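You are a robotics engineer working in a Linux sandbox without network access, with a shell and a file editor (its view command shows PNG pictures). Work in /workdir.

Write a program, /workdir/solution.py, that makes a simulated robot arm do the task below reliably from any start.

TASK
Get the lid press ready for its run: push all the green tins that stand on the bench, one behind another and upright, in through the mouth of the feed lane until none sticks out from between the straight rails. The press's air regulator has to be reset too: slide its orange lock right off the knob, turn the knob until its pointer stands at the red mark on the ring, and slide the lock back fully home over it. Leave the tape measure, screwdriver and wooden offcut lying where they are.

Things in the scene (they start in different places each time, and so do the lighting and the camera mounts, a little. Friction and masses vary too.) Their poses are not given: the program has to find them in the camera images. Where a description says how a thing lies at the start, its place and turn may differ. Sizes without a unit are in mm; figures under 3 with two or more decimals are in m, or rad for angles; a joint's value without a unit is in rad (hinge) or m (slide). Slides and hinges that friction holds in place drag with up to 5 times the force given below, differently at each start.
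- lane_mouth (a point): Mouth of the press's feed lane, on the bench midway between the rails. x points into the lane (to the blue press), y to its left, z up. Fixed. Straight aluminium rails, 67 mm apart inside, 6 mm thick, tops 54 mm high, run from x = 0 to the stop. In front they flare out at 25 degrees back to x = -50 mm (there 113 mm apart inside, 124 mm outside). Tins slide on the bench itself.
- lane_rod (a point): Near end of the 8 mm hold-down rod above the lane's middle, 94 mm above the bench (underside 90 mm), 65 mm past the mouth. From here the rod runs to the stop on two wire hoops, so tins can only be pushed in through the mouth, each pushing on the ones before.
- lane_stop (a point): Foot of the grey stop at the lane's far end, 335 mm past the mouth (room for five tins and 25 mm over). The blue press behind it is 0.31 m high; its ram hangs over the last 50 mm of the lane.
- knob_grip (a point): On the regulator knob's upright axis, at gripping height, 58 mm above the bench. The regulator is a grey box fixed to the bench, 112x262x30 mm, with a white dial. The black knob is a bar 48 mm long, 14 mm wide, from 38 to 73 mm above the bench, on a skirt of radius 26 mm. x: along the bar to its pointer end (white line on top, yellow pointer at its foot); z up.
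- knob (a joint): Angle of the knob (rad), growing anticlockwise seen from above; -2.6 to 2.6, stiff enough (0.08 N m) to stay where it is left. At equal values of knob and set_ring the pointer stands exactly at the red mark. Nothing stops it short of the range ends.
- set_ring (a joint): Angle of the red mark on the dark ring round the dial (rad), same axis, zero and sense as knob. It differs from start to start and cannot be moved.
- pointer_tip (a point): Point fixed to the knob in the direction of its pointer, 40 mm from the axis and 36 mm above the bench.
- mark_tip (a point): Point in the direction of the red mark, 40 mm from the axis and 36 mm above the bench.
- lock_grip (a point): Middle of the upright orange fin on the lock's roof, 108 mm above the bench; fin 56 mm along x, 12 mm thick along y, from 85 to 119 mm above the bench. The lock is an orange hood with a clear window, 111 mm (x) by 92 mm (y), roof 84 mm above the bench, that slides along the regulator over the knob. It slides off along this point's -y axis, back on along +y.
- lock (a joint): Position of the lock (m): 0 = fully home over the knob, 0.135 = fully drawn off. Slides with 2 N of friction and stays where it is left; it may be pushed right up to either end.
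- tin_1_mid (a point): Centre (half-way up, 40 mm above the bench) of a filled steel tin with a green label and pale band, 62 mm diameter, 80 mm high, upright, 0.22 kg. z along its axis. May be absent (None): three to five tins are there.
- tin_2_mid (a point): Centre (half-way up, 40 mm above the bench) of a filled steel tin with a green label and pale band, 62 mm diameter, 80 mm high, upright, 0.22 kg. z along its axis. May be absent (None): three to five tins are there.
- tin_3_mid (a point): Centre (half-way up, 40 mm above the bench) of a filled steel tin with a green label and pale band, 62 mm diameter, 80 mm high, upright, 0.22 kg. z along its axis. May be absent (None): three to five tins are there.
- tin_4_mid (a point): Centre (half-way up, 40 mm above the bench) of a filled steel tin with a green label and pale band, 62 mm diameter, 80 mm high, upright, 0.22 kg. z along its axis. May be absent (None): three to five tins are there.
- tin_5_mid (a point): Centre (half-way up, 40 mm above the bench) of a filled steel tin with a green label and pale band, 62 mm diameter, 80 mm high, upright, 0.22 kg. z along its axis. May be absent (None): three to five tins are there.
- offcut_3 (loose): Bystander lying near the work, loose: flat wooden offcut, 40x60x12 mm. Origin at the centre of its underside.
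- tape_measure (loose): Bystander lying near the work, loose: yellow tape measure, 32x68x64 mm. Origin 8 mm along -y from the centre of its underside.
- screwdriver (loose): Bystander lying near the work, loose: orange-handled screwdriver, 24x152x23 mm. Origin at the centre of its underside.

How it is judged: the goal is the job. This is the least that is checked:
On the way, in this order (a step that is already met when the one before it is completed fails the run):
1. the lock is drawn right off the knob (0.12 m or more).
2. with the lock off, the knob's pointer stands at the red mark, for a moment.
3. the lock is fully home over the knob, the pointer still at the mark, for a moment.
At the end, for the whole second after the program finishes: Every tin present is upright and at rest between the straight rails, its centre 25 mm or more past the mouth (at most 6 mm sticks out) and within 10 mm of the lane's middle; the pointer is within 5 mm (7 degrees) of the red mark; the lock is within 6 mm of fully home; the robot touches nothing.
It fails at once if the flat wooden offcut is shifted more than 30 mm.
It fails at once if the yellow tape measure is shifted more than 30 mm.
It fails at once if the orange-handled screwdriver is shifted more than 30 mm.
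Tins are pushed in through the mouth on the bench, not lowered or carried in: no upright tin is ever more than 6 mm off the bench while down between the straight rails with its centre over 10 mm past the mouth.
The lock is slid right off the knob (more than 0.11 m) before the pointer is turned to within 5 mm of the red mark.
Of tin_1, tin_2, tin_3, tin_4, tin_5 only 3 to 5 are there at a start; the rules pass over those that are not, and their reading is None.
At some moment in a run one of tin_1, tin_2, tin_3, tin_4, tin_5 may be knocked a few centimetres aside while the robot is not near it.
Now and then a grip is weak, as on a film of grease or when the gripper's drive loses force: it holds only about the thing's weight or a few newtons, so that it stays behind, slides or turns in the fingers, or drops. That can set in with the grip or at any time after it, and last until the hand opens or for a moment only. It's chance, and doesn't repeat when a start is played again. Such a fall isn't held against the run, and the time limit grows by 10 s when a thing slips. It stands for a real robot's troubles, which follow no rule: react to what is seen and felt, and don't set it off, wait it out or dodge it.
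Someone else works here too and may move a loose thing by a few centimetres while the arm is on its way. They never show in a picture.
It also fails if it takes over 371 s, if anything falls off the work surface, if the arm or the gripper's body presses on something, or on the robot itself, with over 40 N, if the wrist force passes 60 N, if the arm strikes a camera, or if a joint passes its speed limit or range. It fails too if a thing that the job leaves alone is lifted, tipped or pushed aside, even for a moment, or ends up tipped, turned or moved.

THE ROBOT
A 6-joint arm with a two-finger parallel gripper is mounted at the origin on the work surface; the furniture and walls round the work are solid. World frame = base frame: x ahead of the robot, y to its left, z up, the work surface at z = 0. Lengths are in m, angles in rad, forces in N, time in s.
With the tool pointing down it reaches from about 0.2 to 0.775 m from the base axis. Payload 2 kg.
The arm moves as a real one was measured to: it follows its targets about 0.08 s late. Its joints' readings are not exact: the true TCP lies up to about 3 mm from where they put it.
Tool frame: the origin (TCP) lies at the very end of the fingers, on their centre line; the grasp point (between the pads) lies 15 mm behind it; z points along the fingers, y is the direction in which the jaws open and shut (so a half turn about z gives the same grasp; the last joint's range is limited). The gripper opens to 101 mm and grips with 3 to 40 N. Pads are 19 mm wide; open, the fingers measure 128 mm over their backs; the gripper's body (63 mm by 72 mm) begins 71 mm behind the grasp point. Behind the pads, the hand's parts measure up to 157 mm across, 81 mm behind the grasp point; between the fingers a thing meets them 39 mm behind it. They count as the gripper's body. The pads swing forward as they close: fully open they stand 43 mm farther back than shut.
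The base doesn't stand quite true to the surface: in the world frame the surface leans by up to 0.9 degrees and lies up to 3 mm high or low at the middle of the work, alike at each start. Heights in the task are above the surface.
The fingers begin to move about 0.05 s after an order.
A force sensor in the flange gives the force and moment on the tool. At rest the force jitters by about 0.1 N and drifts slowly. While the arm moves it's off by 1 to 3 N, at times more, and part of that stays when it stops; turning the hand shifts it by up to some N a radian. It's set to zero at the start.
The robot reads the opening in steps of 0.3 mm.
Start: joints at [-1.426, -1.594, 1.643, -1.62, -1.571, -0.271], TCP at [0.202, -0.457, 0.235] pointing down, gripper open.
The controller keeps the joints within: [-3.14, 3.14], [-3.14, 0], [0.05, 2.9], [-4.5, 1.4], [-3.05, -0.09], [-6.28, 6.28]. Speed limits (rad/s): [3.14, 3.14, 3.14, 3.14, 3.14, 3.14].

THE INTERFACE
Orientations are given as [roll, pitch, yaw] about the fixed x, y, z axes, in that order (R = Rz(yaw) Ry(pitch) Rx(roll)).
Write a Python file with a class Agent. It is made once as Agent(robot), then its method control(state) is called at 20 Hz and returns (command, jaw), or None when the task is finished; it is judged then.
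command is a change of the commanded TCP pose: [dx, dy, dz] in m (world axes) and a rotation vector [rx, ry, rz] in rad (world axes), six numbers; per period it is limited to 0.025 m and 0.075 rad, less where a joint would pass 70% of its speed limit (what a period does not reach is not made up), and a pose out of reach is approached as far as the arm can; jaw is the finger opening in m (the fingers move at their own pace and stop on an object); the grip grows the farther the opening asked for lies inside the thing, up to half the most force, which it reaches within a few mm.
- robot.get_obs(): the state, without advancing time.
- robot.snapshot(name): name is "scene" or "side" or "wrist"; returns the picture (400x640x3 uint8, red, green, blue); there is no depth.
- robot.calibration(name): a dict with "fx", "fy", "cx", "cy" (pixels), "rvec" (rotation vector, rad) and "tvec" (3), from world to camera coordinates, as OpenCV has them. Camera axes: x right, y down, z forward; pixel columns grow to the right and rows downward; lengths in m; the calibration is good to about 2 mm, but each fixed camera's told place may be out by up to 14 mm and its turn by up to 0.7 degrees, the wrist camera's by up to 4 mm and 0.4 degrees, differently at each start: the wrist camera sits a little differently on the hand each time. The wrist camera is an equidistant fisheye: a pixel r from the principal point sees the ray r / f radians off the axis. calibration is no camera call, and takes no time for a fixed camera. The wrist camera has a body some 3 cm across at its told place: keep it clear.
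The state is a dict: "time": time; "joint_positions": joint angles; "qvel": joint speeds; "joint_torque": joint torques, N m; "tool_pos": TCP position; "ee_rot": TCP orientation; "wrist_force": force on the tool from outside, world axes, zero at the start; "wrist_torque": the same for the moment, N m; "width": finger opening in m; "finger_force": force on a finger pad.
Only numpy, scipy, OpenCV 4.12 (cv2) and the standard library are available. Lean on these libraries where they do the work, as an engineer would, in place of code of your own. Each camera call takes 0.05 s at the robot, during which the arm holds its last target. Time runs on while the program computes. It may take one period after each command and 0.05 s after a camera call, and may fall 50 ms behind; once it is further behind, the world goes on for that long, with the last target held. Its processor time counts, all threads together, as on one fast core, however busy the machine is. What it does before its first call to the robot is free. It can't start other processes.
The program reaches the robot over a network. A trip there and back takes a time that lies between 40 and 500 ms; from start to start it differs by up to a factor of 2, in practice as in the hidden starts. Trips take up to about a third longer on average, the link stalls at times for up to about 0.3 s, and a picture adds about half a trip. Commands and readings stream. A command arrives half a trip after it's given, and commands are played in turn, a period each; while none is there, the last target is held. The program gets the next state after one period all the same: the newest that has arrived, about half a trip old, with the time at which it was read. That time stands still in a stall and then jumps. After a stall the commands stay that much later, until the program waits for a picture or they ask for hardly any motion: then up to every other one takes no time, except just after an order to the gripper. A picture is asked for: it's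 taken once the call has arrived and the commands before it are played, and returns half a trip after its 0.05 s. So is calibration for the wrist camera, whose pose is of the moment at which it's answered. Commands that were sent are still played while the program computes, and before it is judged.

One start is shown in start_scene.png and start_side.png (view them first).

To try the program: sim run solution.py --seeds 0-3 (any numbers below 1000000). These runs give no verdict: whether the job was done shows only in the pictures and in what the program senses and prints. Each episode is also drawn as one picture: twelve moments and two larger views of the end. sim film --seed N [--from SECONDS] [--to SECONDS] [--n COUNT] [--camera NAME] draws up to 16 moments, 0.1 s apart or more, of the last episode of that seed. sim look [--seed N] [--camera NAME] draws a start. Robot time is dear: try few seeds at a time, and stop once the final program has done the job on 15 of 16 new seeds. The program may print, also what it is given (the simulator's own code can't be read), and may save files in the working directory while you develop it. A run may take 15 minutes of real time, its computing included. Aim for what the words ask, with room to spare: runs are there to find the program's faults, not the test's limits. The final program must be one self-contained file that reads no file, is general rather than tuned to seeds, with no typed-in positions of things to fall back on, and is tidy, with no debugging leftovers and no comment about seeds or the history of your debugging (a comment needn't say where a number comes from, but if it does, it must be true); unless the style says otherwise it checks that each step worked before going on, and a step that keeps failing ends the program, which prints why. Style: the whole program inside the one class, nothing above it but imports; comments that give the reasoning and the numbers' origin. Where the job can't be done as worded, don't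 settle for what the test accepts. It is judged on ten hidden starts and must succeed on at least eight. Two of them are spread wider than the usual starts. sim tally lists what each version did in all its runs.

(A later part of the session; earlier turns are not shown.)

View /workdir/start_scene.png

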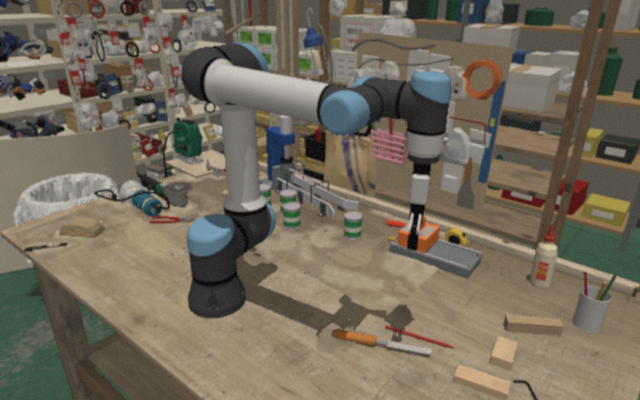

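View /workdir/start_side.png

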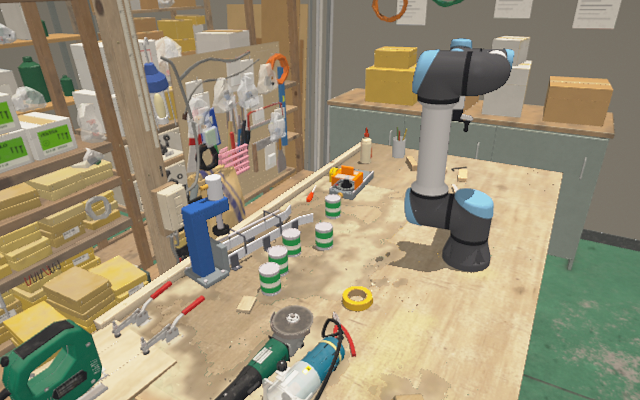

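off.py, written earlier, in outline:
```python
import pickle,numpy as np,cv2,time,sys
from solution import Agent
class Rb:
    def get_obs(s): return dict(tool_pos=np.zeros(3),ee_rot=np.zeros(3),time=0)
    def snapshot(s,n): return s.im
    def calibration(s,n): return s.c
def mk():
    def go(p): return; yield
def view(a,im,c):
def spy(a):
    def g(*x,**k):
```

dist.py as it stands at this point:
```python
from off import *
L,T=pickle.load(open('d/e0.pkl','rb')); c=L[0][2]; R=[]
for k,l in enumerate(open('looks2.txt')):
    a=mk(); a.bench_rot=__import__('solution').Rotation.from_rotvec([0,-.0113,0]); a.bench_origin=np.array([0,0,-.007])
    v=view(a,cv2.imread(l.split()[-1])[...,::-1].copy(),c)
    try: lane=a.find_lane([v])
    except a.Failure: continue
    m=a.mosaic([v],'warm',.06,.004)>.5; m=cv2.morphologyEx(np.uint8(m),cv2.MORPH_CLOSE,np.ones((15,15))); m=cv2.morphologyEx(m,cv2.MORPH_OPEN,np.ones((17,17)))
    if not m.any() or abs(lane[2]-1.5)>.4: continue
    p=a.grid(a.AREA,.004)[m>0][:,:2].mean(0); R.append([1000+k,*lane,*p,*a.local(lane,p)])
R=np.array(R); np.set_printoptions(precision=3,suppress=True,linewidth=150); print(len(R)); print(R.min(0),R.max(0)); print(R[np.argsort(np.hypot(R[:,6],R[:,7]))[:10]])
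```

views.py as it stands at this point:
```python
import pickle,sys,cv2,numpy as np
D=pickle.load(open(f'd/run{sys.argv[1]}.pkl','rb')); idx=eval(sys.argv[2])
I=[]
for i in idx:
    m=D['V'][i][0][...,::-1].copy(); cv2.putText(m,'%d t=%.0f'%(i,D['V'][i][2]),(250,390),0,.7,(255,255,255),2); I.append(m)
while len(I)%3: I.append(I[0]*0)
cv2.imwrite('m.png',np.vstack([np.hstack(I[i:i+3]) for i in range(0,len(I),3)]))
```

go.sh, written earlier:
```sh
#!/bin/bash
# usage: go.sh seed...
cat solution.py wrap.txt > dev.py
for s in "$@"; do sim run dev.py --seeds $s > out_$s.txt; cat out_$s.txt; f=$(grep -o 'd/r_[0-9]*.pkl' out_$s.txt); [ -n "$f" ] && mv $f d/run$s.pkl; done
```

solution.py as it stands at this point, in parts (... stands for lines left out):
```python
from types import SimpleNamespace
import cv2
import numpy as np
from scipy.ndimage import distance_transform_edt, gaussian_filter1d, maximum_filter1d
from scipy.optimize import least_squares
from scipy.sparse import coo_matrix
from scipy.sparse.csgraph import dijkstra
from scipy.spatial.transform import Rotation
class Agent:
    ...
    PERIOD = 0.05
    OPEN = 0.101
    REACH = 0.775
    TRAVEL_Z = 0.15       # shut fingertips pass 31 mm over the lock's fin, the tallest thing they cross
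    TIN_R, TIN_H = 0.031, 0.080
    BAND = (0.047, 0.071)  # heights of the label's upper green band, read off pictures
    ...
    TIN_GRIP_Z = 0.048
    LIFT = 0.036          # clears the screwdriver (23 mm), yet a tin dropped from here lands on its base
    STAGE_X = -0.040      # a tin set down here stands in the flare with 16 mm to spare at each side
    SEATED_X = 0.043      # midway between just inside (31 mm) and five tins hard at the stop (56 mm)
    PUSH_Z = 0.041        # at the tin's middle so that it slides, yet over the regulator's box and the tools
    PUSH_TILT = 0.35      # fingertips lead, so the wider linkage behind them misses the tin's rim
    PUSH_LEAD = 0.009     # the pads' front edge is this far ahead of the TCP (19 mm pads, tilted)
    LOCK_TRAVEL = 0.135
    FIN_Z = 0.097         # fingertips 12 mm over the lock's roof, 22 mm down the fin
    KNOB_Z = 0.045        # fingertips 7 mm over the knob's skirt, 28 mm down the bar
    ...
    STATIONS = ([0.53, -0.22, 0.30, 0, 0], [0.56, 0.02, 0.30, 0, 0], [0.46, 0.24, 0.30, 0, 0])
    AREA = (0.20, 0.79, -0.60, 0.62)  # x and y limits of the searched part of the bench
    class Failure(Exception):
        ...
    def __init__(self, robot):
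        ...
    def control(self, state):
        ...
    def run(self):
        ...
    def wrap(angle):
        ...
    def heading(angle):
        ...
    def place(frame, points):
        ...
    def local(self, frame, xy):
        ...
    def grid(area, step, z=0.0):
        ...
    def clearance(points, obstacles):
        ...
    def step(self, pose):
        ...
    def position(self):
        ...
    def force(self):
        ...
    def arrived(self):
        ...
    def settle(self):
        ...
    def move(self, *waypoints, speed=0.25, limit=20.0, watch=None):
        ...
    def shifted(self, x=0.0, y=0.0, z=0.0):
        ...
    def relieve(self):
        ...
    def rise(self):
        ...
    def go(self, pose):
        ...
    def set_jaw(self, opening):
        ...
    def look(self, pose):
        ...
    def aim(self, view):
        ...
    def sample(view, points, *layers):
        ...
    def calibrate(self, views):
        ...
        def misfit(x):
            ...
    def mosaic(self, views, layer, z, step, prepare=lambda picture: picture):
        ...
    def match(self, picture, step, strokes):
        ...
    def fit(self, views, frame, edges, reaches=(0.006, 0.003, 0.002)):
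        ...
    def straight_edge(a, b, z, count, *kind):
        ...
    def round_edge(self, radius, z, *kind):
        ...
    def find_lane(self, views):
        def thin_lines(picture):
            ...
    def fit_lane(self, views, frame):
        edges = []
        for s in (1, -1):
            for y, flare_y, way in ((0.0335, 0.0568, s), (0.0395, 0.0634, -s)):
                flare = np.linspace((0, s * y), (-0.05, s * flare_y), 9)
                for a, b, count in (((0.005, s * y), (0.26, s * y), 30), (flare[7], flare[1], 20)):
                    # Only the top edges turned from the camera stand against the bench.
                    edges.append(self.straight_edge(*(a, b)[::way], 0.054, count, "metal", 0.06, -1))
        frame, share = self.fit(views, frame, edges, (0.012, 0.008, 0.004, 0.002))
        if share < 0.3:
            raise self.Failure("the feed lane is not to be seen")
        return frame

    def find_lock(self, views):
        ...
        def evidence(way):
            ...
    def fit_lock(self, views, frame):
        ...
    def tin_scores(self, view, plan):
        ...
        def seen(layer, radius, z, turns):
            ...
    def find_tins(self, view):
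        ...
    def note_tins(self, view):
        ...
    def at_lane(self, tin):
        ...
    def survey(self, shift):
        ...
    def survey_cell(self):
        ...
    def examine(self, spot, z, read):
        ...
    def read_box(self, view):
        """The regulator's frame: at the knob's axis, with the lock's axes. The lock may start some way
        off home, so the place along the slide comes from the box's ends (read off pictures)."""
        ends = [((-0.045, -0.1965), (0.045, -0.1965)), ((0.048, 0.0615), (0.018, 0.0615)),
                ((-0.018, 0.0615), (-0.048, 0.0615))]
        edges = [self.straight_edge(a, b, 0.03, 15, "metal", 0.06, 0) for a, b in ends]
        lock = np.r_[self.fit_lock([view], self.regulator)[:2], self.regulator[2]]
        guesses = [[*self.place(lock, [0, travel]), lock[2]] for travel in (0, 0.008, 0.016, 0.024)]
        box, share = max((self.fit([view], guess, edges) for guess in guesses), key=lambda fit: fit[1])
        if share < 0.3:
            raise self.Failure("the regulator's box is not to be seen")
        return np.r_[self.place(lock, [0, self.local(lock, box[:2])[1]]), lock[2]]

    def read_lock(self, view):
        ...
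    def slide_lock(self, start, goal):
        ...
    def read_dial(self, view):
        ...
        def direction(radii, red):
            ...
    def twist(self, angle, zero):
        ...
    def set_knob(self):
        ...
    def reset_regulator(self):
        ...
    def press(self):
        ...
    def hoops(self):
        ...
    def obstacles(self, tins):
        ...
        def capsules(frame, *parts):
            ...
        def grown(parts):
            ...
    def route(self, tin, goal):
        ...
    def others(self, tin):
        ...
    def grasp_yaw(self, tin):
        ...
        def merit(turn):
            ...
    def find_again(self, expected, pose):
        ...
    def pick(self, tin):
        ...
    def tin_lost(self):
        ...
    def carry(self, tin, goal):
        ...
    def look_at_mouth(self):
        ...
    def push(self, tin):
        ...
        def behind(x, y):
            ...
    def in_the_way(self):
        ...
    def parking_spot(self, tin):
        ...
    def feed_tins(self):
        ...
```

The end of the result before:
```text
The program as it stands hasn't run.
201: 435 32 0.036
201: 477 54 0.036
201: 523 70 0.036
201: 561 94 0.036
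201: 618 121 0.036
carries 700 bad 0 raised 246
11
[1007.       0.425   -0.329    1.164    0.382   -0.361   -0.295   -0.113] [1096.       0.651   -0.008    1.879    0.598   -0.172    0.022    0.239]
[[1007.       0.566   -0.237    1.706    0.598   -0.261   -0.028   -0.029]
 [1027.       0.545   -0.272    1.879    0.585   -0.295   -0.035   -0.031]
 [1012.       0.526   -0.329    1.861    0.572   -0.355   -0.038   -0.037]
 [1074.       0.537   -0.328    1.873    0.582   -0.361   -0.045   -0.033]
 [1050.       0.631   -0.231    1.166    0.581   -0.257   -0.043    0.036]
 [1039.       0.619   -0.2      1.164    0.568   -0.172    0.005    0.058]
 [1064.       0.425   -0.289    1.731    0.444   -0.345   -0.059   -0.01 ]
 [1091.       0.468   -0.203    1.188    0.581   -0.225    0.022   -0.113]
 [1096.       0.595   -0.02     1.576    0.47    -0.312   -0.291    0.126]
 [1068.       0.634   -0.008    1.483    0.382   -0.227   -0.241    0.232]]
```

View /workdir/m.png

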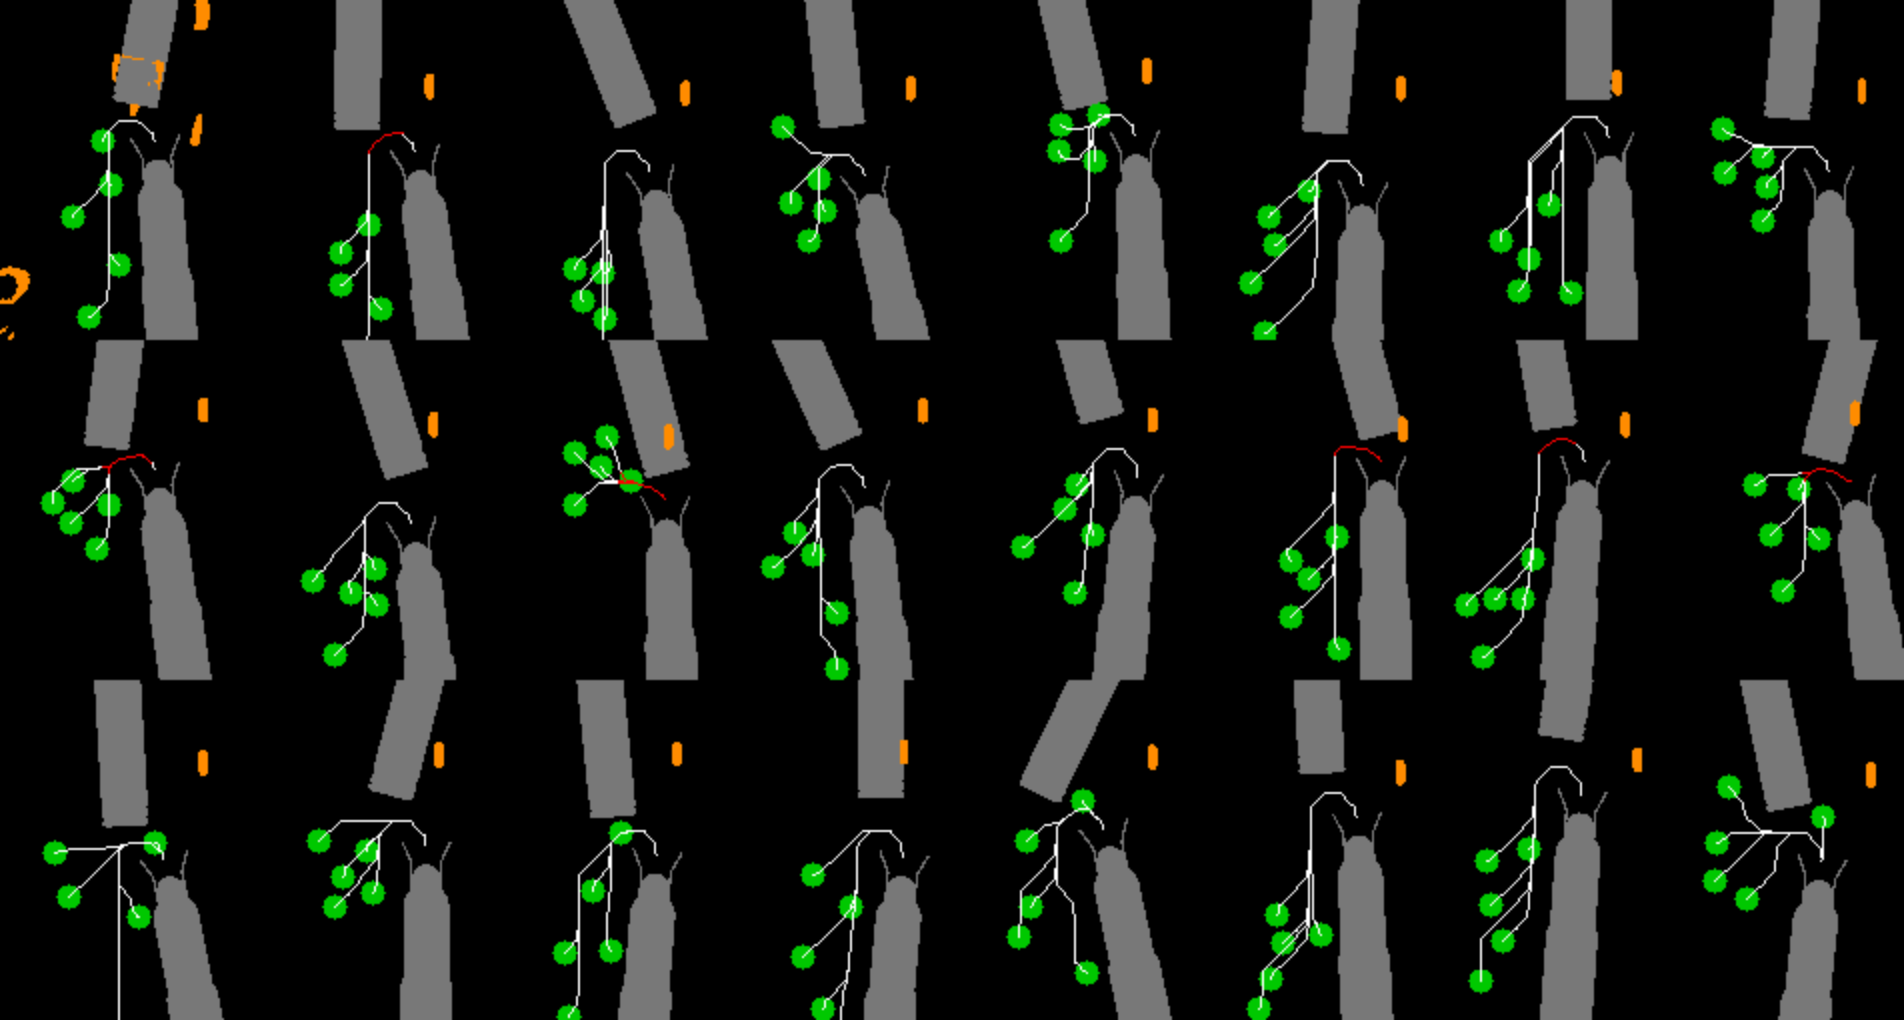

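```bash
cd /workdir; cat > dist.py <<'E'
from off import *
L,T=pickle.load(open('d/e0.pkl','rb')); c=L[0][2]; R=[]
for k,l in enumerate(open('looks2.txt')):
    a=mk(); v=view(a,cv2.imread(l.split()[-1])[...,::-1].copy(),c)
    m=a.mosaic([v],'warm',.06,.004)>.5; m=cv2.morphologyEx(np.uint8(m),cv2.MORPH_CLOSE,np.ones((15,15))); m=cv2.morphologyEx(m,cv2.MORPH_OPEN,np.ones((17,17)))
    if m.any(): R.append([1000+k,*a.grid(a.AREA,.004)[m>0][:,:2].mean(0)])
R=np.array(R); np.set_printoptions(precision=3,suppress=True); print(len(R),R.min(0),R.max(0)); S=R[np.argsort(-R[:,2])[:12]]; print(S); print(R[np.argsort(-np.hypot(R[:,1],R[:,2]))[:4]])
open('tight.txt','w').write(' '.join(str(int(s)) for s in S[:,0]))
for n in (1,8,22,36,100,101,201):
    a,V,D=loadrun(n); spy(a); a.find_lane(V[:5]); s=a.shares[-1]; a.find_lock(V[:5]); print(n,s,a.shares[-1])
E
python3 dist.py; for s in $(cat tight.txt); do sim look --seed $s --camera side; done > l3.txt; python3 -c "
import cv2,numpy as np
I=[cv2.resize(cv2.imread(l.split()[-1])[150:290,230:410],None,fx=2.6,fy=2.6,interpolation=cv2.INTER_CUBIC) for l in open('l3.txt')]
cv2.imwrite('m.png',np.vstack([np.hstack(I[i:i+4]) for i in range(0,12,4)]))"
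```

View /workdir/m.png

```text
120 [1000.       0.381   -0.4  ] [1119.       0.614   -0.155]
[[1008.       0.55    -0.155]
 [1075.       0.574   -0.157]
 [1093.       0.417   -0.162]
 [1107.       0.58    -0.163]
 [1045.       0.599   -0.164]
 [1002.       0.599   -0.166]
 [1082.       0.586   -0.169]
 [1039.       0.567   -0.173]
 [1102.       0.432   -0.174]
 [1105.       0.483   -0.177]
 [1061.       0.569   -0.183]
 [1055.       0.539   -0.187]]
[[1041.       0.594   -0.386]
 [1023.       0.584   -0.398]
 [1036.       0.566   -0.4  ]
 [1088.       0.566   -0.39 ]]
1 0.72 0.94
8 0.82 0.91
22 0.77 0.86
36 0.84 0.93
100 0.85 0.88
101 0.81 0.96
201 0.86 0.93
```

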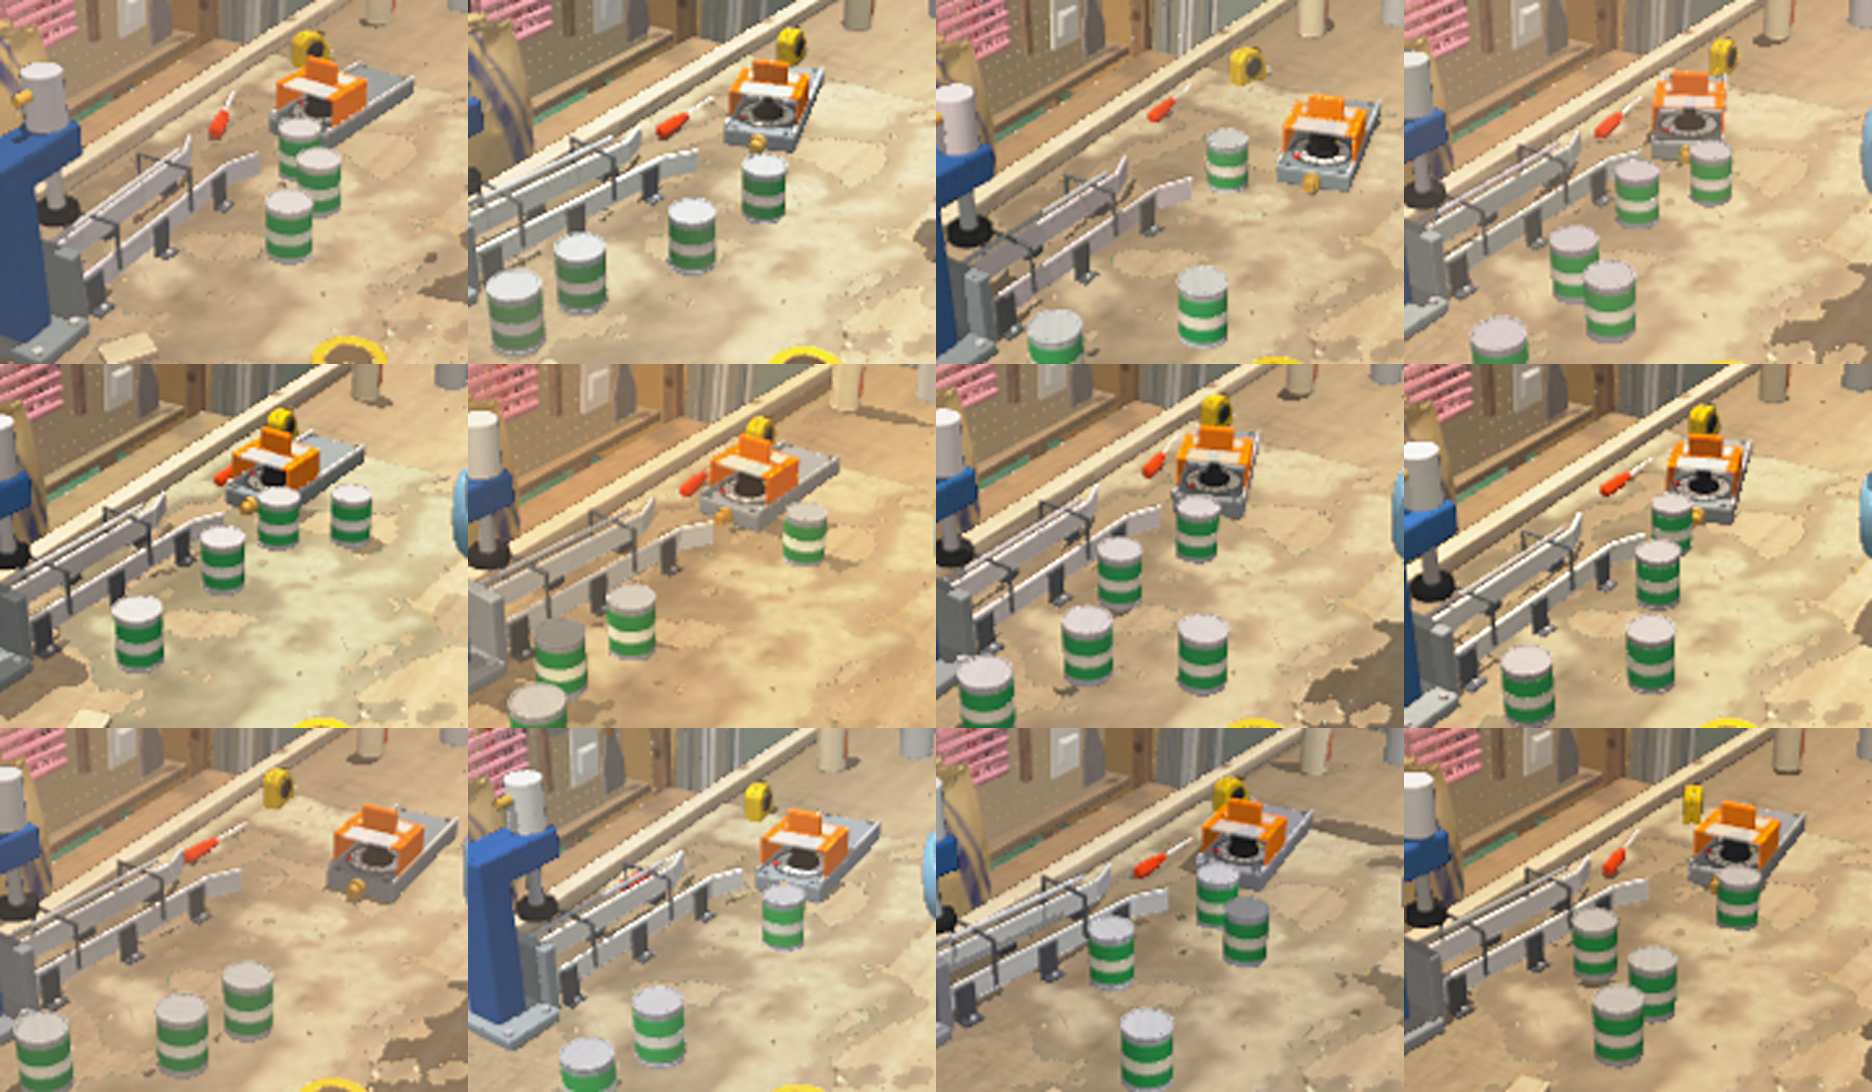

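```bash
cd /workdir; python3 - <<'E'
t=open('solution.py').read()
a='''        if share < 0.3:
            raise self.Failure("the feed lane'''
assert a in t
open('solution.py','w').write(t.replace(a,a.replace('0.3','0.45')))
E
./go.sh 1107 1102 | grep -v -e read_ -e mouth\ v; sim tally | tail -2; python3 views.py 1107 "[5,16,17]"; cp m.png m2.png; python3 views.py 1102 "[5,16,17]"; python3 -c "
import cv2,numpy as np; cv2.imwrite('m.png',np.vstack([cv2.imread('m2.png'),cv2.imread('m.png')]))"
```

View /workdir/m.png

```text
seed 1107: ran (223.24 s, 13.1 s of it while the program computed)
  peaks (forces smoothed over 0.04 s; joint_speed as a share of its limit): {'wrist_N': 22.97, 'joint_speed': 0.46}; upsets: ['tin_5 knocked at 17.0 s']
  printed:
    15.5 cal [-0.0009 -0.0002 -0.0004  0.002   0.0047 -0.0022] [ 0.0028 -0.0119  0.    ] [ 0.      0.     -0.0086] bias [0.5528 0.7008 0.    ] 
     lane [0.6288 0.038  1.496 ] reg [ 0.5735 -0.1586  0.4873] tins [ 0.455  -0.0173  0.5141  0.0875  0.4851  0.274   0.4413  0.4723  0.4024  0.3161]
    31.1   cut [ 0.6372 -0.2787  0.097   0.4873  0.    ] F [-7.9  9.9  9.9] w 0.0162 0.004
    Lock at 135.4 mm.
    Pointer -0.2 degrees from the mark.
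    58.8   cut [ 0.5695 -0.1511  0.097   0.4873  0.    ] F [ 7.2 -8.7 -8.4] w 0.0162 0.004
    Lock at 0.1 mm.
    62.8 carry [ 0.4544 -0.0175] list [ 0.5117  0.0158  0.4544 -0.0175  0.5141  0.0875  0.4851  0.274   0.4413  0.4723  0.4024  0.3161] costs [(3280, 35, 0.066), (1444, 47, 0.046), (2341, 104, 0.046), (2380, 123, 0.046), (2470, 165, 0.046), (2382, 131, 0.046)]
    69.5 pick [ 0.4544 -0.0175] [ 0.4538 -0.0172  0.048   0.9724] True 0.0613 20.6
    89.1 carry [0.5122 0.0159] list [0.5122 0.0159 0.5141 0.0875 0.4851 0.274  0.4413 0.4723 0.4024 0.3161] costs [(1088, 35, 0.046), (1526, 80, 0.046), (1570, 104, 0.046), (1680, 146, 0.046), (1582, 112, 0.046)]
    95.5 pick [0.5122 0.0159] [0.5116 0.015  0.048  1.496 ] True 0.0613 21.3
    114.5 carry [0.5141 0.0875] list [0.5141 0.0875 0.4851 0.274  0.4413 0.4723 0.4024 0.3161] costs [(1117, 49, 0.046), (1221, 90, 0.046), (1331, 132, 0.046), (1233, 98, 0.046)]
    116.9 pick [0.5141 0.0875] [0.5141 0.0875 0.12   1.496 ] False 0.1008 0.0
    119.0 carry [0.4851 0.274 ] list [0.4851 0.274  0.4413 0.4723 0.4024 0.3161] costs [(1196, 87, 0.046), (1328, 129, 0.046), (1229, 95, 0.046)]
    126.4 pick [0.4851 0.274 ] [0.4834 0.2744 0.048  1.7578] True 0.0613 22.0
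    148.2 carry [0.4035 0.318 ] list [0.4035 0.318  0.4413 0.4723] costs [(1227, 96, 0.046), (1281, 126, 0.046)]
    155.7 pick [0.4035 0.318 ] [0.4014 0.3169 0.048  1.496 ] True 0.0613 21.3
    177.8 carry [0.4413 0.4723] list [0.4413 0.4723] costs [(1281, 126, 0.046)]
    185.7 pick [0.4413 0.4723] [0.4406 0.4732 0.048  1.496 ] True 0.0613 23.4
    5 tins in the lane, the last with its centre 42 mm past the mouth.
    LOG d/r_1799227489.pkl
seed 1107 drawn, picture: /workdir/pics/film_20_1107.png
1 run
seed 1102: ran (167.71 s, 7.99 s of it while the program computed)
  peaks (forces smoothed over 0.04 s; joint_speed as a share of its limit): {'wrist_N': 22.01, 'joint_speed': 0.46}
  printed:
    16.0 cal [ 0.0022  0.0014  0.0003  0.0018  0.0062 -0.0023] [ 0.002  -0.0114  0.    ] [ 0.      0.     -0.0063] bias [1.6513 1.82   0.    ] 
     lane [0.6327 0.031  1.4255] reg [ 0.4246 -0.1776  0.0116] tins [0.3908 0.2627 0.5345 0.4722 0.4203 0.3611]
    30.9   cut [ 0.4253 -0.3152  0.097   0.0116  0.    ] F [-1.9 11.1  7.6] w 0.0162 0.004
    Lock at 135.1 mm.
    Pointer -0.2 degrees from the mark.
    58.3   cut [ 0.4234 -0.1709  0.097   0.0116  0.    ] F [ 4.3 -8.3 -7.8] w 0.0162 0.004
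    Lock at 0.1 mm.
    62.9 carry [0.3908 0.2627] list [0.3908 0.2627 0.5345 0.4722 0.4203 0.3611] costs [(205, 86, 0.036), (271, 127, 0.036), (239, 106, 0.036)]
    70.2 pick [0.3908 0.2627] [0.389  0.2626 0.048  1.4255] True 0.0613 20.6
    92.4 carry [0.4193 0.3619] list [0.4193 0.3619 0.5345 0.4722] costs [(238, 105, 0.036), (271, 127, 0.036)]
    100.0 pick [0.4193 0.3619] [0.4202 0.3614 0.048  1.4255] True 0.0613 22.0
    122.6 carry [0.5342 0.4733] list [0.5342 0.4733] costs [(273, 128, 0.036)]
    130.7 pick [0.5342 0.4733] [0.5349 0.4731 0.048  1.4255] True 0.0611 24.1
    3 tins in the lane, the last with its centre 42 mm past the mouth.
    LOG d/r_1799227667.pkl
seed 1102 drawn, picture: /workdir/pics/film_21_1102.png
1 run
version 10, dev.py: 2 runs, on seeds 1102,1107; peak wrist force 23 N, highest fall 0 mm, largest shift of a thing to be left alone 1 mm
The program as it stands hasn't run.
```

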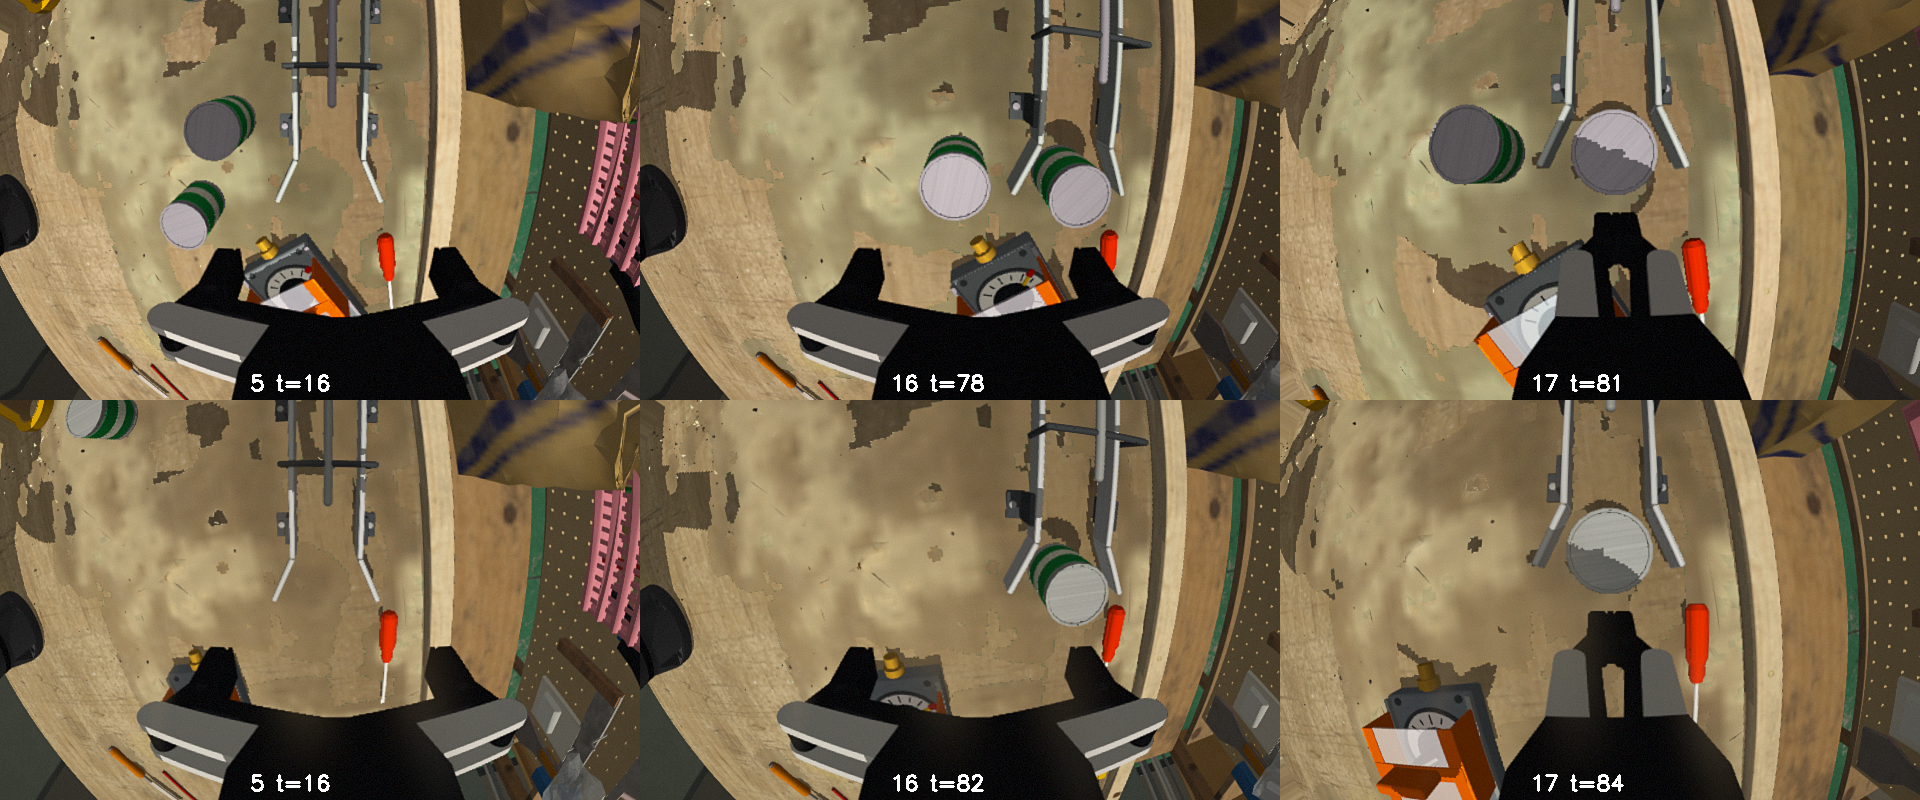

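```bash
cd /workdir; md5sum solution.py; sim run solution.py --seeds 300-303 | tee f1.txt
```

```text
c1b0dd8241b90cb9dc18e70e311ea15e  solution.py
seed 300: ran (149.99 s, 8.22 s of it while the program computed)
  peaks (forces smoothed over 0.04 s; joint_speed as a share of its limit): {'wrist_N': 16.14, 'joint_speed': 0.46}; upsets: ['tin_2 was moved 15 mm at 57.3 s']
  printed:
    Lock at 135.3 mm.
    Pointer 0.7 degrees from the mark.
    Lock at 0.1 mm.
    3 tins in the lane, the last with its centre 42 mm past the mouth.
seed 301: ran (158.12 s, 8.28 s of it while the program computed)
  peaks (forces smoothed over 0.04 s; joint_speed as a share of its limit): {'wrist_N': 14.2, 'joint_speed': 0.49}; upsets: ['tin_1 was moved 23 mm at 14.3 s']
  printed:
    Lock at 135.1 mm.
    Pointer 0.6 degrees from the mark.
    Lock at -0.3 mm.
    3 tins in the lane, the last with its centre 42 mm past the mouth.
seed 302: ran (157.62 s, 8.49 s of it while the program computed)
  peaks (forces smoothed over 0.04 s; joint_speed as a share of its limit): {'wrist_N': 23.43, 'joint_speed': 0.46}; upsets: ['tin_3 was moved 35 mm at 15.6 s']
  printed:
    Lock at 134.4 mm.
    Pointer 0.9 degrees from the mark.
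    Lock at -0.2 mm.
    3 tins in the lane, the last with its centre 42 mm past the mouth.
seed 303: ran (224.82 s, 11.67 s of it while the program computed)
  peaks (forces smoothed over 0.04 s; joint_speed as a share of its limit): {'wrist_N': 17.1, 'joint_speed': 0.48}; upsets: ['tin_4 knocked at 55.3 s']
  printed:
    Lock at 135.3 mm.
    Pointer 0.9 degrees from the mark.
    Lock at -0.1 mm.
    5 tins in the lane, the last with its centre 42 mm past the mouth.
seed 300 drawn, picture: /workdir/pics/film_25_300.png
seed 301 drawn, picture: /workdir/pics/film_25_301.png
seed 302 drawn, picture: /workdir/pics/film_25_302.png
seed 303 drawn, picture: /workdir/pics/film_25_303.png
4 run
```

```bash
cd /workdir; sim run solution.py --seeds 304-309 | tee f2.txt
```

```text
seed 304: ran (161.25 s, 8.15 s of it while the program computed)
  peaks (forces smoothed over 0.04 s; joint_speed as a share of its limit): {'wrist_N': 19.42, 'joint_speed': 0.46}
  printed:
    Lock at 134.3 mm.
    Pointer 0.7 degrees from the mark.
    Lock at -0.3 mm.
    3 tins in the lane, the last with its centre 42 mm past the mouth.
seed 305: ran (229.18 s, 11.76 s of it while the program computed)
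  peaks (forces smoothed over 0.04 s; joint_speed as a share of its limit): {'wrist_N': 31.64, 'joint_speed': 0.46}; upsets: ['tin_2 knocked at 18.2 s', 'tin_1 was moved 32 mm at 64.8 s']
  printed:
    Lock at 135.2 mm.
    Pointer -0.0 degrees from the mark.
    Lock at 0.1 mm.
    5 tins in the lane, the last with its centre 42 mm past the mouth.
seed 306: ran (193.77 s, 10.3 s of it while the program computed)
  peaks (forces smoothed over 0.04 s; joint_speed as a share of its limit): {'wrist_N': 22.09, 'joint_speed': 0.47}; upsets: ['tin_1 was moved 31 mm at 4.2 s']
  printed:
    Lock at 135.2 mm.
    Pointer 0.4 degrees from the mark.
    Lock at 0.1 mm.
    4 tins in the lane, the last with its centre 42 mm past the mouth.
seed 307: ran (218.89 s, 11.53 s of it while the program computed)
  peaks (forces smoothed over 0.04 s; joint_speed as a share of its limit): {'wrist_N': 20.27, 'joint_speed': 0.46}
  printed:
    Lock at 135.3 mm.
    Pointer 0.7 degrees from the mark.
    Lock at 0.1 mm.
    5 tins in the lane, the last with its centre 42 mm past the mouth.
seed 308: ran (225.26 s, 12.88 s of it while the program computed)
  peaks (forces smoothed over 0.04 s; joint_speed as a share of its limit): {'wrist_N': 22.69, 'joint_speed': 0.46}; upsets: ['tin_2 knocked at 49.1 s', 'tin_1 was moved 21 mm at 114.5 s']
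  printed:
    Lock at 135.2 mm.
    Pointer 0.4 degrees from the mark.
    Lock at -0.1 mm.
    A tin slipped out of the fingers; looking for it again.
    5 tins in the lane, the last with its centre 42 mm past the mouth.
seed 309: ran (169.19 s, 8.31 s of it while the program computed)
  peaks (forces smoothed over 0.04 s; joint_speed as a share of its limit): {'wrist_N': 20.44, 'joint_speed': 0.46}; upsets: ['tin_1 knocked at 38.7 s']
  printed:
    Lock at 134.7 mm.
    Pointer 0.2 degrees from the mark.
    Lock at -0.0 mm.
    3 tins in the lane, the last with its centre 42 mm past the mouth.
seed 304 drawn, picture: /workdir/pics/film_31_304.png
seed 305 drawn, picture: /workdir/pics/film_31_305.png
seed 306 drawn, picture: /workdir/pics/film_31_306.png
seed 307 drawn, picture: /workdir/pics/film_31_307.png
seed 308 drawn, picture: /workdir/pics/film_31_308.png
seed 309 drawn, picture: /workdir/pics/film_31_309.png
6 run
```

```bash
cd /workdir; sim run solution.py --seeds 310-315 | tee f3.txt; sim tally | tail -1; python3 - <<'E'
import cv2,numpy as np,glob
O=[]
for s in range(300,316):
    im=cv2.imread(sorted(glob.glob(f'/workdir/pics/film_*_{s}.png'))[-1]); m=im[675:,600:][130:400,90:450].copy()
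    m=cv2.resize(m,None,fx=1.3,fy=1.3,interpolation=cv2.INTER_CUBIC); cv2.putText(m,str(s),(5,25),0,.8,(0,255,255),2); O.append(m)
cv2.imwrite('/workdir/m.png',np.vstack([np.hstack(O[i:i+4]) for i in range(0,16,4)]))
E
```

View /workdir/m.png

```text
seed 310: ran (208.52 s, 10.88 s of it while the program computed)
  peaks (forces smoothed over 0.04 s; joint_speed as a share of its limit): {'wrist_N': 13.93, 'joint_speed': 0.46}
  printed:
    Lock at 134.9 mm.
    Pointer -0.2 degrees from the mark.
    Lock at 0.3 mm.
    5 tins in the lane, the last with its centre 42 mm past the mouth.
seed 311: ran (154.6 s, 8.58 s of it while the program computed)
  peaks (forces smoothed over 0.04 s; joint_speed as a share of its limit): {'wrist_N': 23.69, 'joint_speed': 0.46}; upsets: ['tin_4 knocked at 35.1 s']
  printed:
    Lock at 134.7 mm.
    Pointer 0.6 degrees from the mark.
    Lock at 0.0 mm.
    3 tins in the lane, the last with its centre 42 mm past the mouth.
seed 312: ran (164.48 s, 8.88 s of it while the program computed)
  peaks (forces smoothed over 0.04 s; joint_speed as a share of its limit): {'wrist_N': 20.35, 'joint_speed': 0.46}; upsets: ['tin_2 knocked at 20.7 s', 'tin_2 was moved 31 mm at 63.8 s']
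  printed:
    Lock at 134.8 mm.
    Pointer 0.7 degrees from the mark.
    Lock at -0.2 mm.
    3 tins in the lane, the last with its centre 42 mm past the mouth.
seed 313: ran (202.16 s, 11.08 s of it while the program computed)
  peaks (forces smoothed over 0.04 s; joint_speed as a share of its limit): {'wrist_N': 28.3, 'joint_speed': 0.46}; upsets: ['tin_1 was moved 16 mm at 11.9 s', 'tin_5 knocked at 52.9 s']
  printed:
    Lock at 135.5 mm.
    Pointer -0.2 degrees from the mark.
    Lock at -0.2 mm.
    A tin slipped out of the fingers; looking for it again.
    4 tins in the lane, the last with its centre 42 mm past the mouth.
seed 314: ran (222.71 s, 11.29 s of it while the program computed)
  peaks (forces smoothed over 0.04 s; joint_speed as a share of its limit): {'wrist_N': 20.59, 'joint_speed': 0.46}; upsets: ['tin_3 knocked at 36.4 s', 'tin_1 was moved 18 mm at 178.1 s']
  printed:
    Lock at 134.6 mm.
    Pointer 0.6 degrees from the mark.
    Lock at -0.3 mm.
    5 tins in the lane, the last with its centre 42 mm past the mouth.
seed 315: ran (197.65 s, 11.43 s of it while the program computed)
  peaks (forces smoothed over 0.04 s; joint_speed as a share of its limit): {'wrist_N': 24.76, 'joint_speed': 0.46}; upsets: ['tin_4 knocked at 58.2 s']
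  printed:
    Lock at 135.0 mm.
    Pointer 0.4 degrees from the mark.
    Lock at 0.2 mm.
    A tin slipped out of the fingers; looking for it again.
    4 tins in the lane, the last with its centre 42 mm past the mouth.
seed 310 drawn, picture: /workdir/pics/film_37_310.png
seed 311 drawn, picture: /workdir/pics/film_37_311.png
seed 312 drawn, picture: /workdir/pics/film_37_312.png
seed 313 drawn, picture: /workdir/pics/film_37_313.png
seed 314 drawn, picture: /workdir/pics/film_37_314.png
seed 315 drawn, picture: /workdir/pics/film_37_315.png
6 run
version 11, solution.py as it stands: 16 runs, on seeds 300-315; peak wrist force 32 N, highest fall 1 mm, largest shift of a thing to be left alone 1 mm
```

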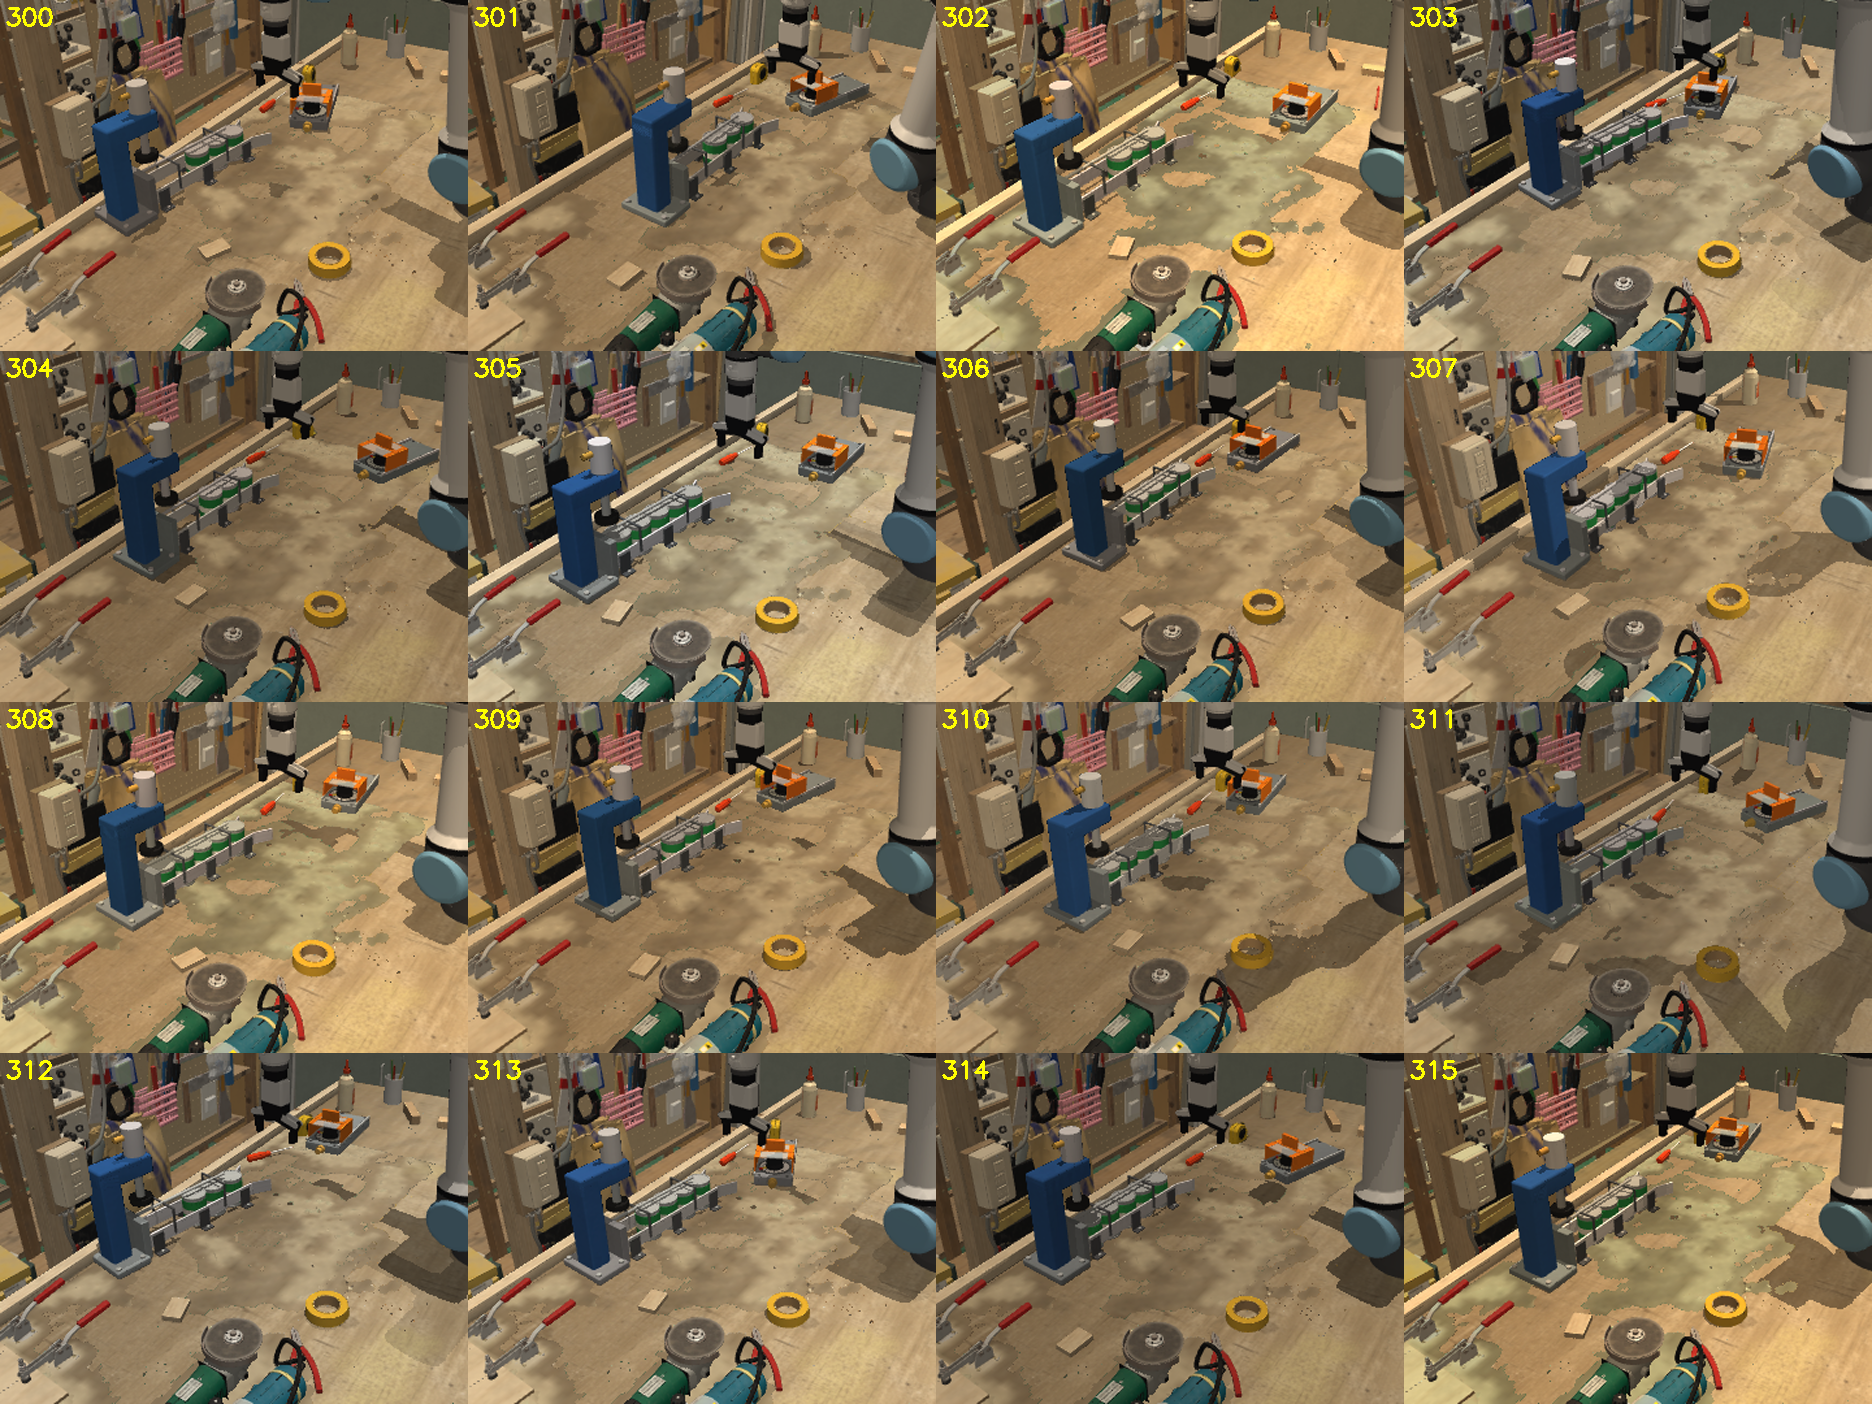

